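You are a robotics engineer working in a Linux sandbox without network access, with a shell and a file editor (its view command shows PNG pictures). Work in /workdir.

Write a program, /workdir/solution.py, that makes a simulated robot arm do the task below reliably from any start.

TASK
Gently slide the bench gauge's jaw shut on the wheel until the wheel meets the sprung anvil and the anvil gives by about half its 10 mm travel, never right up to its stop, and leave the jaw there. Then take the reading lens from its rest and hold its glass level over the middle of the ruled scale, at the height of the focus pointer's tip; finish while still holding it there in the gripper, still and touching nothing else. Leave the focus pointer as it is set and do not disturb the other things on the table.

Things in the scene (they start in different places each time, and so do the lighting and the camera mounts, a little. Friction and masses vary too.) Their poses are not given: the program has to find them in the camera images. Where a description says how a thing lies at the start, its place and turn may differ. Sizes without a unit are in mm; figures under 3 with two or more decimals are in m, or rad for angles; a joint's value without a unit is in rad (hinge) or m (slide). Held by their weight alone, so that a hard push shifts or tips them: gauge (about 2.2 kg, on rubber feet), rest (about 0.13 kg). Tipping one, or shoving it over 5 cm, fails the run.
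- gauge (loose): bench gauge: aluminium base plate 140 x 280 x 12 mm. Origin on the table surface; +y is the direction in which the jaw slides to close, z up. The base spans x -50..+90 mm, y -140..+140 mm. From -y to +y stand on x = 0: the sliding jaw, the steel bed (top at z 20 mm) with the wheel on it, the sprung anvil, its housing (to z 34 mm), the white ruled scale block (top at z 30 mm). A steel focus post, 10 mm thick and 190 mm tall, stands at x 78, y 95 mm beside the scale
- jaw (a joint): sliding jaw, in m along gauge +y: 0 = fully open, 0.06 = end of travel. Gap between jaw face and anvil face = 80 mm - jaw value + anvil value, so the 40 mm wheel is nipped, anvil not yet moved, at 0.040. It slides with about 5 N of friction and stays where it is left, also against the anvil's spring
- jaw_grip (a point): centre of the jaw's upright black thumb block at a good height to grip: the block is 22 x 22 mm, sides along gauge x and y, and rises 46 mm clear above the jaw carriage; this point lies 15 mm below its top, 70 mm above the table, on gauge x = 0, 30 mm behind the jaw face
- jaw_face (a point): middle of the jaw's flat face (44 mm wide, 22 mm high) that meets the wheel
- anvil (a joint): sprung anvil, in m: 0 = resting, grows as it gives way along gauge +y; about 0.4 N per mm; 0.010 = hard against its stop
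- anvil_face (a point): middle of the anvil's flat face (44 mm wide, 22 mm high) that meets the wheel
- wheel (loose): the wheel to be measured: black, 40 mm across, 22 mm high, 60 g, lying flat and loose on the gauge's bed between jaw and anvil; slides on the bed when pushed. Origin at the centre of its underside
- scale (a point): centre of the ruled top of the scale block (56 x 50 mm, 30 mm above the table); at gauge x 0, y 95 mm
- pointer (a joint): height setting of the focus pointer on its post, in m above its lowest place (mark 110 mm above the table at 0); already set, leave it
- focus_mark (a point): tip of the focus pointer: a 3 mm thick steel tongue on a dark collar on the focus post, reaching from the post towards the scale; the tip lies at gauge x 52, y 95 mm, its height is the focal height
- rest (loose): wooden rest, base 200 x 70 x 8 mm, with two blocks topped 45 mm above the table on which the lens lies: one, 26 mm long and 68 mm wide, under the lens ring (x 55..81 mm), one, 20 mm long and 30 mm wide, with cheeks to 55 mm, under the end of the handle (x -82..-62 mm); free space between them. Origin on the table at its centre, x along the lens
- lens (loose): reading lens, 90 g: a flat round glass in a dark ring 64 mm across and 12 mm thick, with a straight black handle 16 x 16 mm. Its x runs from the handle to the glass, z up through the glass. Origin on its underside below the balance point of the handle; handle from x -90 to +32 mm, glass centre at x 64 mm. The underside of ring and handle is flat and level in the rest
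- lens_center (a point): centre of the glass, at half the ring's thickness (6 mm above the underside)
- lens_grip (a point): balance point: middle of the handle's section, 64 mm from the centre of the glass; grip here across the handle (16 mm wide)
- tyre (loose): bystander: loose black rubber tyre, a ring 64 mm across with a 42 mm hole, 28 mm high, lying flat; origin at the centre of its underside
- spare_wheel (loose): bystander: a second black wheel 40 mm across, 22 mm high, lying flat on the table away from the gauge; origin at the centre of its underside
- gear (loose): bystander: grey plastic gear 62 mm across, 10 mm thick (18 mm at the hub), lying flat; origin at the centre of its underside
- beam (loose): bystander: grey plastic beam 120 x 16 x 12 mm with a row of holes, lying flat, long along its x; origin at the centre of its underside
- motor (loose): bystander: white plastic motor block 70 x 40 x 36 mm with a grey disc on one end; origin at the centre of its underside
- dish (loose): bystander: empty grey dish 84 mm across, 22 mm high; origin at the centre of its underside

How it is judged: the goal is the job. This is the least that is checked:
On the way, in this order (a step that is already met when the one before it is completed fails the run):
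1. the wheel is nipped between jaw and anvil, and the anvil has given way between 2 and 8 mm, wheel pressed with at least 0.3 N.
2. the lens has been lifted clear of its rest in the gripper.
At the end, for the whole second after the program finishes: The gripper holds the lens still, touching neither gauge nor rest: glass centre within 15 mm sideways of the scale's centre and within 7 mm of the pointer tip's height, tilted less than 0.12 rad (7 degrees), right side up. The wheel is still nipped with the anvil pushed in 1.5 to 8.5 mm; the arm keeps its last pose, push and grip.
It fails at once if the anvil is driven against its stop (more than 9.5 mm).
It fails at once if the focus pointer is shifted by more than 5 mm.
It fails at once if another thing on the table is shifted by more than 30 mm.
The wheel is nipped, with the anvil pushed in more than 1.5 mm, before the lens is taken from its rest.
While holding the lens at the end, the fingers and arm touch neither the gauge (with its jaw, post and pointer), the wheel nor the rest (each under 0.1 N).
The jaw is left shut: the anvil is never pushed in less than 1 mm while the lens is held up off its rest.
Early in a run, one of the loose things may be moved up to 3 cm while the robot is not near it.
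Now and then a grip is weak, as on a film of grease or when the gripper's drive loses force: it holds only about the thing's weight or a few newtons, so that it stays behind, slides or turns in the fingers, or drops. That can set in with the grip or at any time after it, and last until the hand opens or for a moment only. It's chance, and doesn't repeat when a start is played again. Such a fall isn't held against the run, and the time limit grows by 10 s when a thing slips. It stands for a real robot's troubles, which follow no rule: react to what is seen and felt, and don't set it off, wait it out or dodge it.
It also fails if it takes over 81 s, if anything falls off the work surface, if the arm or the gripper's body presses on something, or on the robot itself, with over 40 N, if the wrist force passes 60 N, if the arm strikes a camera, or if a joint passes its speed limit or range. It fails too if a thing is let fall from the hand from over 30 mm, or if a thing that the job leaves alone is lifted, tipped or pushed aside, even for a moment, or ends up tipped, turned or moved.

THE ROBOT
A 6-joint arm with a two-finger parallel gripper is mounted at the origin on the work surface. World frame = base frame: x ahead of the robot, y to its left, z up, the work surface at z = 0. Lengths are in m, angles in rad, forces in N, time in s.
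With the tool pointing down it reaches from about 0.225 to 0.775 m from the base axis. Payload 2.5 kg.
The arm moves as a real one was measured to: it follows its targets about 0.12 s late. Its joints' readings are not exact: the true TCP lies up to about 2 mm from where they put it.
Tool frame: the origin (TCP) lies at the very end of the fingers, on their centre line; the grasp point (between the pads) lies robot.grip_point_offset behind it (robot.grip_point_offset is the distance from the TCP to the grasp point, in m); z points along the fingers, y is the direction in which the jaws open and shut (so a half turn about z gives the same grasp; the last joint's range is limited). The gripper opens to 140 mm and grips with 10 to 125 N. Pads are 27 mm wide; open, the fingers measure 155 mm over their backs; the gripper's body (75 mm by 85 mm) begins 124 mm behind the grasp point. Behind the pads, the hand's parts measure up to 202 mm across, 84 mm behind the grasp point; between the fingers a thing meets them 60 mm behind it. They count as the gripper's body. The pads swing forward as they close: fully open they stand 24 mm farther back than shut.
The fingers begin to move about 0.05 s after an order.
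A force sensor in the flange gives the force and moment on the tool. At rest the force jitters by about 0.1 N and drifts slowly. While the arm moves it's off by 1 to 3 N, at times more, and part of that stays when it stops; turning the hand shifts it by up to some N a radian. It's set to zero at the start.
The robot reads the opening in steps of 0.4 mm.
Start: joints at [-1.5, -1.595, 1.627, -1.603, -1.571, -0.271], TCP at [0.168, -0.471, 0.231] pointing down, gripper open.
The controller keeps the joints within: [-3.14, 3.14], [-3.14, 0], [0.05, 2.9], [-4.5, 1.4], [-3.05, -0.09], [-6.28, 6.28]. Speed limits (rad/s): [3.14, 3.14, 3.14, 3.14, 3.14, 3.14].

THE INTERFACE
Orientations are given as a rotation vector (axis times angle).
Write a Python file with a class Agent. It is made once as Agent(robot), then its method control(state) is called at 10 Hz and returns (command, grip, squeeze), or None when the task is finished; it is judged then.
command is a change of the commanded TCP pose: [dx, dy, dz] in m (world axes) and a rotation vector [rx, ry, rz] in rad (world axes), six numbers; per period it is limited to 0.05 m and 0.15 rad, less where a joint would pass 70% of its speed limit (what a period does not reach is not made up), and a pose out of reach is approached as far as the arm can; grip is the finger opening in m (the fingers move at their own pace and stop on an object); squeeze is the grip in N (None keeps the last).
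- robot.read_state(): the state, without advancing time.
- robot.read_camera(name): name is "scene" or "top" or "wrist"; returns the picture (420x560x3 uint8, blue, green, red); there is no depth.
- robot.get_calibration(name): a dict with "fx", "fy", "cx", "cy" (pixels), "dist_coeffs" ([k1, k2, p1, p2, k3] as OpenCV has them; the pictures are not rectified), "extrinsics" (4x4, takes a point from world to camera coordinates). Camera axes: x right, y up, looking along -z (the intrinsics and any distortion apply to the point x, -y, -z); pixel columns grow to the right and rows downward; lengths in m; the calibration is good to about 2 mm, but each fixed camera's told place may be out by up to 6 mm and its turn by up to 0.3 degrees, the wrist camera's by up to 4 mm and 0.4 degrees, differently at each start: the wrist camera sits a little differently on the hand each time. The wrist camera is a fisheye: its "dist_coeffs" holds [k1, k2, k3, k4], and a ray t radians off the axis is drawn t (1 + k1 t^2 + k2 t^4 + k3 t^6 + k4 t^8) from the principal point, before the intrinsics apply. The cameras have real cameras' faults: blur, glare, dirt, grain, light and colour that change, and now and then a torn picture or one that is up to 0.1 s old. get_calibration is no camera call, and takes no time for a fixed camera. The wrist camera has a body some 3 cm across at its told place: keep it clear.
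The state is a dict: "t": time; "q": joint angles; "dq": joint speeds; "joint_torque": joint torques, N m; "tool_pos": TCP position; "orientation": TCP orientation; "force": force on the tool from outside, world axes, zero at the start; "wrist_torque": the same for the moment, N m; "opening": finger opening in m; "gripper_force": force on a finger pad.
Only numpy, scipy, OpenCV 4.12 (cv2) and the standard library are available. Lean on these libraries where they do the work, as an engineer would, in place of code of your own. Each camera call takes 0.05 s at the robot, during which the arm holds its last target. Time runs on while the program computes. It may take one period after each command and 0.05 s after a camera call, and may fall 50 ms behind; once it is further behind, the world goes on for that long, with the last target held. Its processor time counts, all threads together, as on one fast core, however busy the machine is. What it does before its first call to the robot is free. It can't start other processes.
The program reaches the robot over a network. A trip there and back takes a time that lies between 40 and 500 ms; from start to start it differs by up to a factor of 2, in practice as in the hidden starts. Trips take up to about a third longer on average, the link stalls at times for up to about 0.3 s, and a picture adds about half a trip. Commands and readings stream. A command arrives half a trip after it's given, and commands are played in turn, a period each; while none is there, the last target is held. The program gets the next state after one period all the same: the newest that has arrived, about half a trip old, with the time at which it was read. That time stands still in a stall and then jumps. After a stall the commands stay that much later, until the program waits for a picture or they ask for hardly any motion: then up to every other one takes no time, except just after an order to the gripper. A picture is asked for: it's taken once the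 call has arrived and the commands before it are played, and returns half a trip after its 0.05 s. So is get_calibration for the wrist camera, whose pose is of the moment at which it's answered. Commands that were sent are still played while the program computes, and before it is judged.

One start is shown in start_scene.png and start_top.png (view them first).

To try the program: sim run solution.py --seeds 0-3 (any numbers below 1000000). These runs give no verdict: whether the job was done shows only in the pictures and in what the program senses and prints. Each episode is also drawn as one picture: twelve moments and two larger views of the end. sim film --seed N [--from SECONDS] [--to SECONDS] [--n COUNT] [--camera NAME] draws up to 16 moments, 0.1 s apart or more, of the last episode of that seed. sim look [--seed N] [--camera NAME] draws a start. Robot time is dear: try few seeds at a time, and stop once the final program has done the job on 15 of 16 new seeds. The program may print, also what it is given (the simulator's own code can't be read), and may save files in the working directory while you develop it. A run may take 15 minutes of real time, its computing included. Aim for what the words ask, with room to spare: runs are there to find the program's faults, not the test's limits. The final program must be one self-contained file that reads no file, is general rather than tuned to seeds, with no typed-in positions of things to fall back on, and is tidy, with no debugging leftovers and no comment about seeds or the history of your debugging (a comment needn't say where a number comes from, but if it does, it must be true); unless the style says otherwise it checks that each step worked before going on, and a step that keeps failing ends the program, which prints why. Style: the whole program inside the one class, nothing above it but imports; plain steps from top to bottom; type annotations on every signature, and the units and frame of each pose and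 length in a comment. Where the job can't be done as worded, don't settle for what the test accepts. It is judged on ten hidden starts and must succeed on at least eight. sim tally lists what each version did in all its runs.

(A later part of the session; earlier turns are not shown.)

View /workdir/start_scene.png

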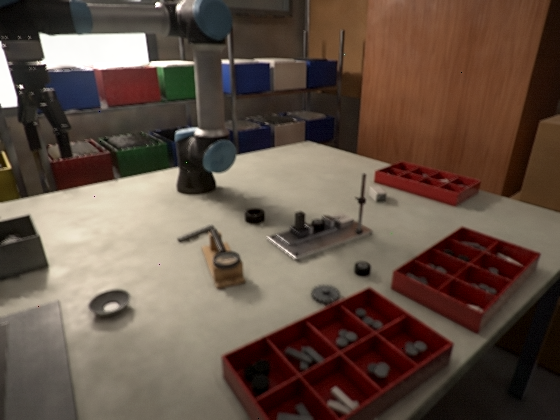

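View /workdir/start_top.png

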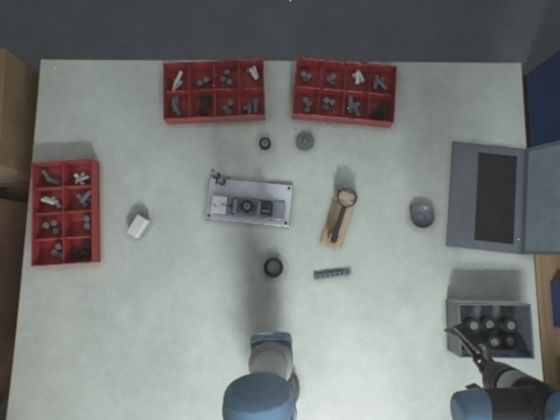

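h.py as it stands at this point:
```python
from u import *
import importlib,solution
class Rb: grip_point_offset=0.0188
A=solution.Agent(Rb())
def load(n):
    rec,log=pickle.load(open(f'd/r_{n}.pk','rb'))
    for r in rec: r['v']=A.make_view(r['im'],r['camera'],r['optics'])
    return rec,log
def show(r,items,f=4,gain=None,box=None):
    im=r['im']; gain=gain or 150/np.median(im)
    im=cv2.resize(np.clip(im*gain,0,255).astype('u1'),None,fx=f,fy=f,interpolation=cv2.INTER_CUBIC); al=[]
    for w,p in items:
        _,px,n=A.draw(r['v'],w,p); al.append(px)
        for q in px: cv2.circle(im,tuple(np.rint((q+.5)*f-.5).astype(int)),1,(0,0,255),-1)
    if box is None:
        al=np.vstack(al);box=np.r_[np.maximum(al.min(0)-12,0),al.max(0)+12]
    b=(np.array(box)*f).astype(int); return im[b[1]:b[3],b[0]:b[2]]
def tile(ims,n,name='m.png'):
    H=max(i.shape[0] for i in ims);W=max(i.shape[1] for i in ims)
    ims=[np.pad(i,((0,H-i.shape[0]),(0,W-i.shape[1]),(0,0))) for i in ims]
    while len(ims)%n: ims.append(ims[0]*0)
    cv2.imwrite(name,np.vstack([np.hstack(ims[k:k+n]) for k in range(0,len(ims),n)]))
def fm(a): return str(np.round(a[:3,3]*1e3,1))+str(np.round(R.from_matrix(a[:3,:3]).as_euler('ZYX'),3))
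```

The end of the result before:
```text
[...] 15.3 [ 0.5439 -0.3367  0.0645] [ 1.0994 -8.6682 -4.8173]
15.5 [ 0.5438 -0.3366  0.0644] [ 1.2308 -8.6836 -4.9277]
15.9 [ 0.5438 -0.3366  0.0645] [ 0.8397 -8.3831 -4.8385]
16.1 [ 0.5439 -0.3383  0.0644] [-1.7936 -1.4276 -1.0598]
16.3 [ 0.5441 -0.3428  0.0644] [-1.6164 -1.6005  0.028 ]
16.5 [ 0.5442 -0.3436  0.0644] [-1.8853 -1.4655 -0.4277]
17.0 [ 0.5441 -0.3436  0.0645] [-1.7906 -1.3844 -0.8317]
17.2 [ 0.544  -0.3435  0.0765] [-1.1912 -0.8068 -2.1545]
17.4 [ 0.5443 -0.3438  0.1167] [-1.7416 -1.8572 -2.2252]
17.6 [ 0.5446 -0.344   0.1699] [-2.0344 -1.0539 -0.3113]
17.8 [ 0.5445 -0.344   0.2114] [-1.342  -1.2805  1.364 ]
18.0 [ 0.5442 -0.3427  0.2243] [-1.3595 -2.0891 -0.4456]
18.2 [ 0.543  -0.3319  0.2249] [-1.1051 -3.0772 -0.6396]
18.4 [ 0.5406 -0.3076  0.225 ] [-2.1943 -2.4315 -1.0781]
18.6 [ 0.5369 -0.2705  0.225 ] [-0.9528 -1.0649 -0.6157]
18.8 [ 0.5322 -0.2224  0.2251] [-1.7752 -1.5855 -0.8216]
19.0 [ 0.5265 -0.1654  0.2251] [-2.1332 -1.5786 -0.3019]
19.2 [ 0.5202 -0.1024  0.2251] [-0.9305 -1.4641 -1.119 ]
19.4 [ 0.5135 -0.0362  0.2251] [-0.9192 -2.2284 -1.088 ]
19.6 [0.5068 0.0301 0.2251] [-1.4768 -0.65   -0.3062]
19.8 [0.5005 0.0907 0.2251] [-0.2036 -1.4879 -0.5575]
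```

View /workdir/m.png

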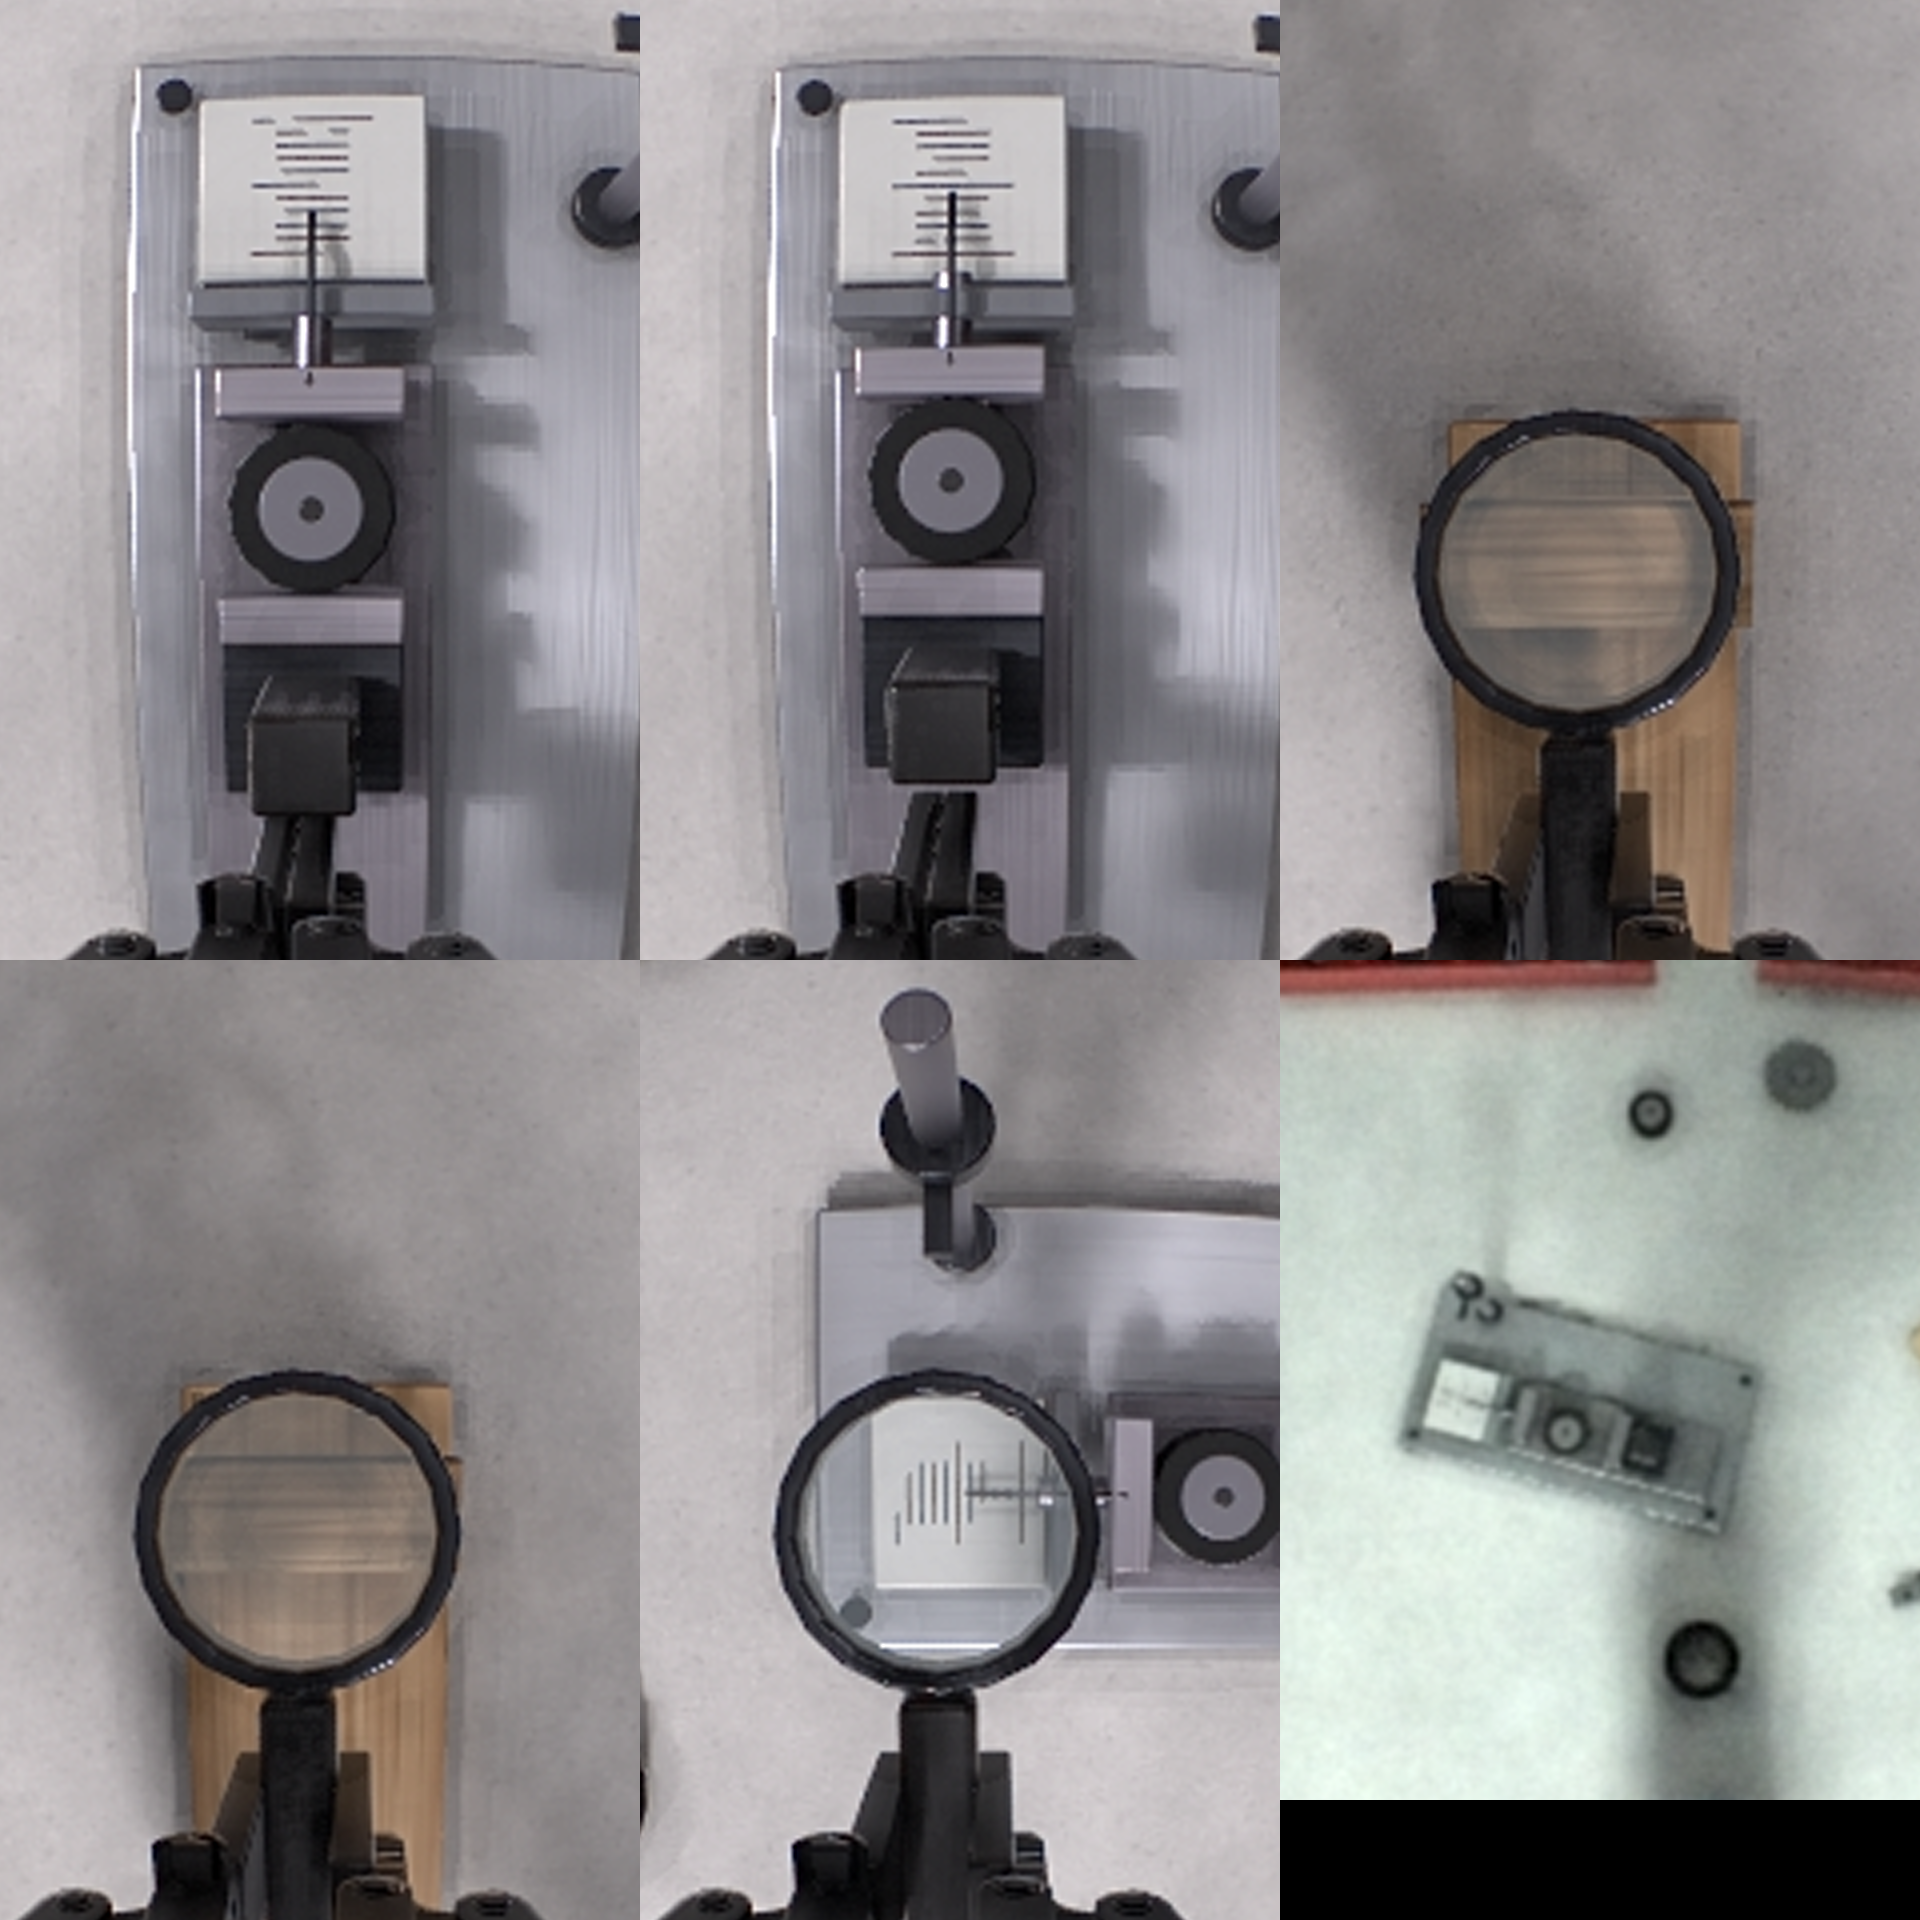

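```bash
cd /workdir; mkdir -p tops; for s in $(seq 10 49); do f=$(sim look --seed $s --camera top | awk '{print $2}'); mv $f tops/$s.png; done; cat > t4.py <<'E'
from h import *
import time
rec,_=load(28128); r=rec[0]
ims=[];i2=[]
yaws=np.radians(np.arange(-180,180,5))
for s in range(10,50):
    im=cv2.imread(f'tops/{s}.png'); v=A.make_view(im,r['camera'],r['optics'])
    out=[]
    for e,z,L in ((A.gauge_edges(0),0,ims),(A.lens_edges,.045,i2)):
        res=[A.search(v,e,np.array([.5,0,z]),.4,[y],.004) for y in yaws]
        sc,p=max(res,key=lambda a:a[0])
        sec=max(a for a,q in res if np.linalg.norm(q[:3,3]-p[:3,3])>.06 or abs(np.angle(np.exp(1j*(A.yaw(q)-A.yaw(p)))))>.6)
        out+=[round(sc,2),round(sec,2),fm(p)]
        c=ap(np.linalg.inv(v.camera),p[:3,3]);u=c[:2]/c[2]*374+[279.5,209.5]
        L.append(cv2.resize(cv2.getRectSubPix(im,(110,80),tuple(u)),None,fx=2.5,fy=2.5,interpolation=cv2.INTER_CUBIC))
    print(s,*out)
tile(ims,7);tile(i2,7,'m2.png')
E
python3 t4.py
```

View /workdir/m.png

```text
10 0.34 0.26 [512. 148.   0.][-0.175  0.     0.   ] 0.52 0.33 [ 592. -192.   45.][0.087 0.    0.   ]
11 0.31 0.21 [420.  88.   0.][-0.175  0.     0.   ] 0.48 0.28 [ 556. -212.   45.][-0.524  0.     0.   ]
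12 0.41 0.3 [444. -88.   0.][-0.175  0.     0.   ] 0.57 0.35 [520. 288.  45.][-0.175  0.     0.   ]
13 0.35 0.29 [ 488. -156.    0.][-0.087  0.     0.   ] 0.53 0.32 [492. 240.  45.][-0.436  0.     0.   ]
14 0.49 0.23 [ 512. -264.    0.][0.262 0.    0.   ] 0.53 0.33 [548. 208.  45.][0.262 0.    0.   ]
15 0.38 0.26 [504. 152.   0.][-0.262  0.     0.   ] 0.5 0.32 [ 468. -164.   45.][-0.436  0.     0.   ]
16 0.39 0.28 [ 516. -172.    0.][0. 0. 0.] 0.5 0.33 [468. 116.  45.][0.175 0.    0.   ]
17 0.57 0.28 [584.  64.   0.][-0.087  0.     0.   ] 0.56 0.32 [ 440. -260.   45.][-0.436  0.     0.   ]
18 0.48 0.26 [ 516. -124.    0.][-0.262  0.     0.   ] 0.52 0.31 [528. 172.  45.][-0.175  0.     0.   ]
19 0.37 0.3 [ 540. -228.    0.][-0.262  0.     0.   ] 0.52 0.33 [572. 152.  45.][-0.524  0.     0.   ]
20 0.5 0.26 [ 516. -288.    0.][0. 0. 0.] 0.54 0.35 [508. 244.  45.][0.175 0.    0.   ]
21 0.39 0.29 [440. 128.   0.][-0.175  0.     0.   ] 0.49 0.31 [ 572. -184.   45.][-0.611  0.     0.   ]
22 0.47 0.24 [596. -52.   0.][0.087 0.    0.   ] 0.56 0.35 [536. 276.  45.][0.785 0.    0.   ]
23 0.44 0.26 [568. 180.   0.][-0.262  0.     0.   ] 0.55 0.32 [ 496. -136.   45.][-0.349  0.     0.   ]
24 0.54 0.34 [ 456. -284.    0.][0. 0. 0.] 0.56 0.35 [624. 128.  45.][-0.698  0.     0.   ]
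25 0.47 0.23 [528. 148.   0.][0. 0. 0.] 0.55 0.34 [ 476. -248.   45.][-0.175  0.     0.   ]
26 0.39 0.25 [496. 308.   0.][0.175 0.    0.   ] 0.52 0.32 [ 512. -180.   45.][-0.087  0.     0.   ]
27 0.38 0.33 [ 524. -252.    0.][-0.087  0.     0.   ] 0.54 0.32 [616. 292.  45.][-0.524  0.     0.   ]
28 0.34 0.27 [520. 156.   0.][-0.175  0.     0.   ] 0.55 0.33 [ 624. -156.   45.][0.785 0.    0.   ]
29 0.4 0.25 [476. 256.   0.][-0.087  0.     0.   ] 0.57 0.33 [ 500. -156.   45.][0.175 0.    0.   ]
30 0.41 0.26 [504. 144.   0.][0.175 0.    0.   ] 0.53 0.32 [ 476. -128.   45.][-0.524  0.     0.   ]
31 0.48 0.28 [ 520. -240.    0.][0. 0. 0.] 0.59 0.34 [452. 188.  45.][-0.087  0.     0.   ]
32 0.46 0.26 [548. -28.   0.][-0.087  0.     0.   ] 0.53 0.31 [492. 192.  45.][0.349 0.    0.   ]
33 0.47 0.25 [ 476. -248.    0.][-0.175  0.     0.   ] 0.55 0.32 [632. 200.  45.][-0.262  0.     0.   ]
34 0.37 0.24 [556. 152.   0.][0.087 0.    0.   ] 0.56 0.33 [ 480. -200.   45.][0.175 0.    0.   ]
35 0.41 0.28 [ 456. -244.    0.][0.349 0.    0.   ] 0.54 0.32 [536. 120.  45.][0.524 0.    0.   ]
36 0.47 0.24 [540. 248.   0.][0. 0. 0.] 0.51 0.33 [ 480. -264.   45.][0. 0. 0.]
37 0.58 0.26 [ 608. -140.    0.][0.175 0.    0.   ] 0.55 0.34 [492. 112.  45.][-0.349  0.     0.   ]
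38 0.4 0.23 [496.  88.   0.][0.087 0.    0.   ] 0.59 0.34 [ 524. -284.   45.][0.087 0.    0.   ]
39 0.3 0.22 [500. -96.   0.][-0.087  0.     0.   ] 0.5 0.32 [504. 260.  45.][-0.262  0.     0.   ]
40 0.43 0.26 [ 480. -276.    0.][-0.175  0.     0.   ] 0.57 0.33 [524. 116.  45.][-0.524  0.     0.   ]
41 0.41 0.23 [564. 216.   0.][0.262 0.    0.   ] 0.48 0.31 [ 548. -208.   45.][0.349 0.    0.   ]
42 0.47 0.28 [516. 116.   0.][0.175 0.    0.   ] 0.55 0.35 [ 532. -124.   45.][0. 0. 0.]
43 0.46 0.23 [552. 228.   0.][0.262 0.    0.   ] 0.58 0.34 [ 444. -108.   45.][-0.175  0.     0.   ]
44 0.38 0.24 [568. 196.   0.][0.349 0.    0.   ] 0.54 0.31 [ 580. -188.   45.][0.087 0.    0.   ]
45 0.41 0.25 [516. 200.   0.][0.262 0.    0.   ] 0.5 0.33 [ 620. -148.   45.][0.175 0.    0.   ]
46 0.36 0.24 [616. 120.   0.][0.087 0.    0.   ] 0.51 0.32 [ 612. -284.   45.][0.262 0.    0.   ]
47 0.5 0.24 [516. 188.   0.][-0.175  0.     0.   ] 0.58 0.33 [ 596. -296.   45.][0.524 0.    0.   ]
48 0.5 0.25 [436. 120.   0.][0.087 0.    0.   ] 0.53 0.34 [ 592. -244.   45.][0.087 0.    0.   ]
49 0.5 0.26 [484. 260.   0.][0.175 0.    0.   ] 0.51 0.32 [ 472. -116.   45.][0.262 0.    0.   ]
```

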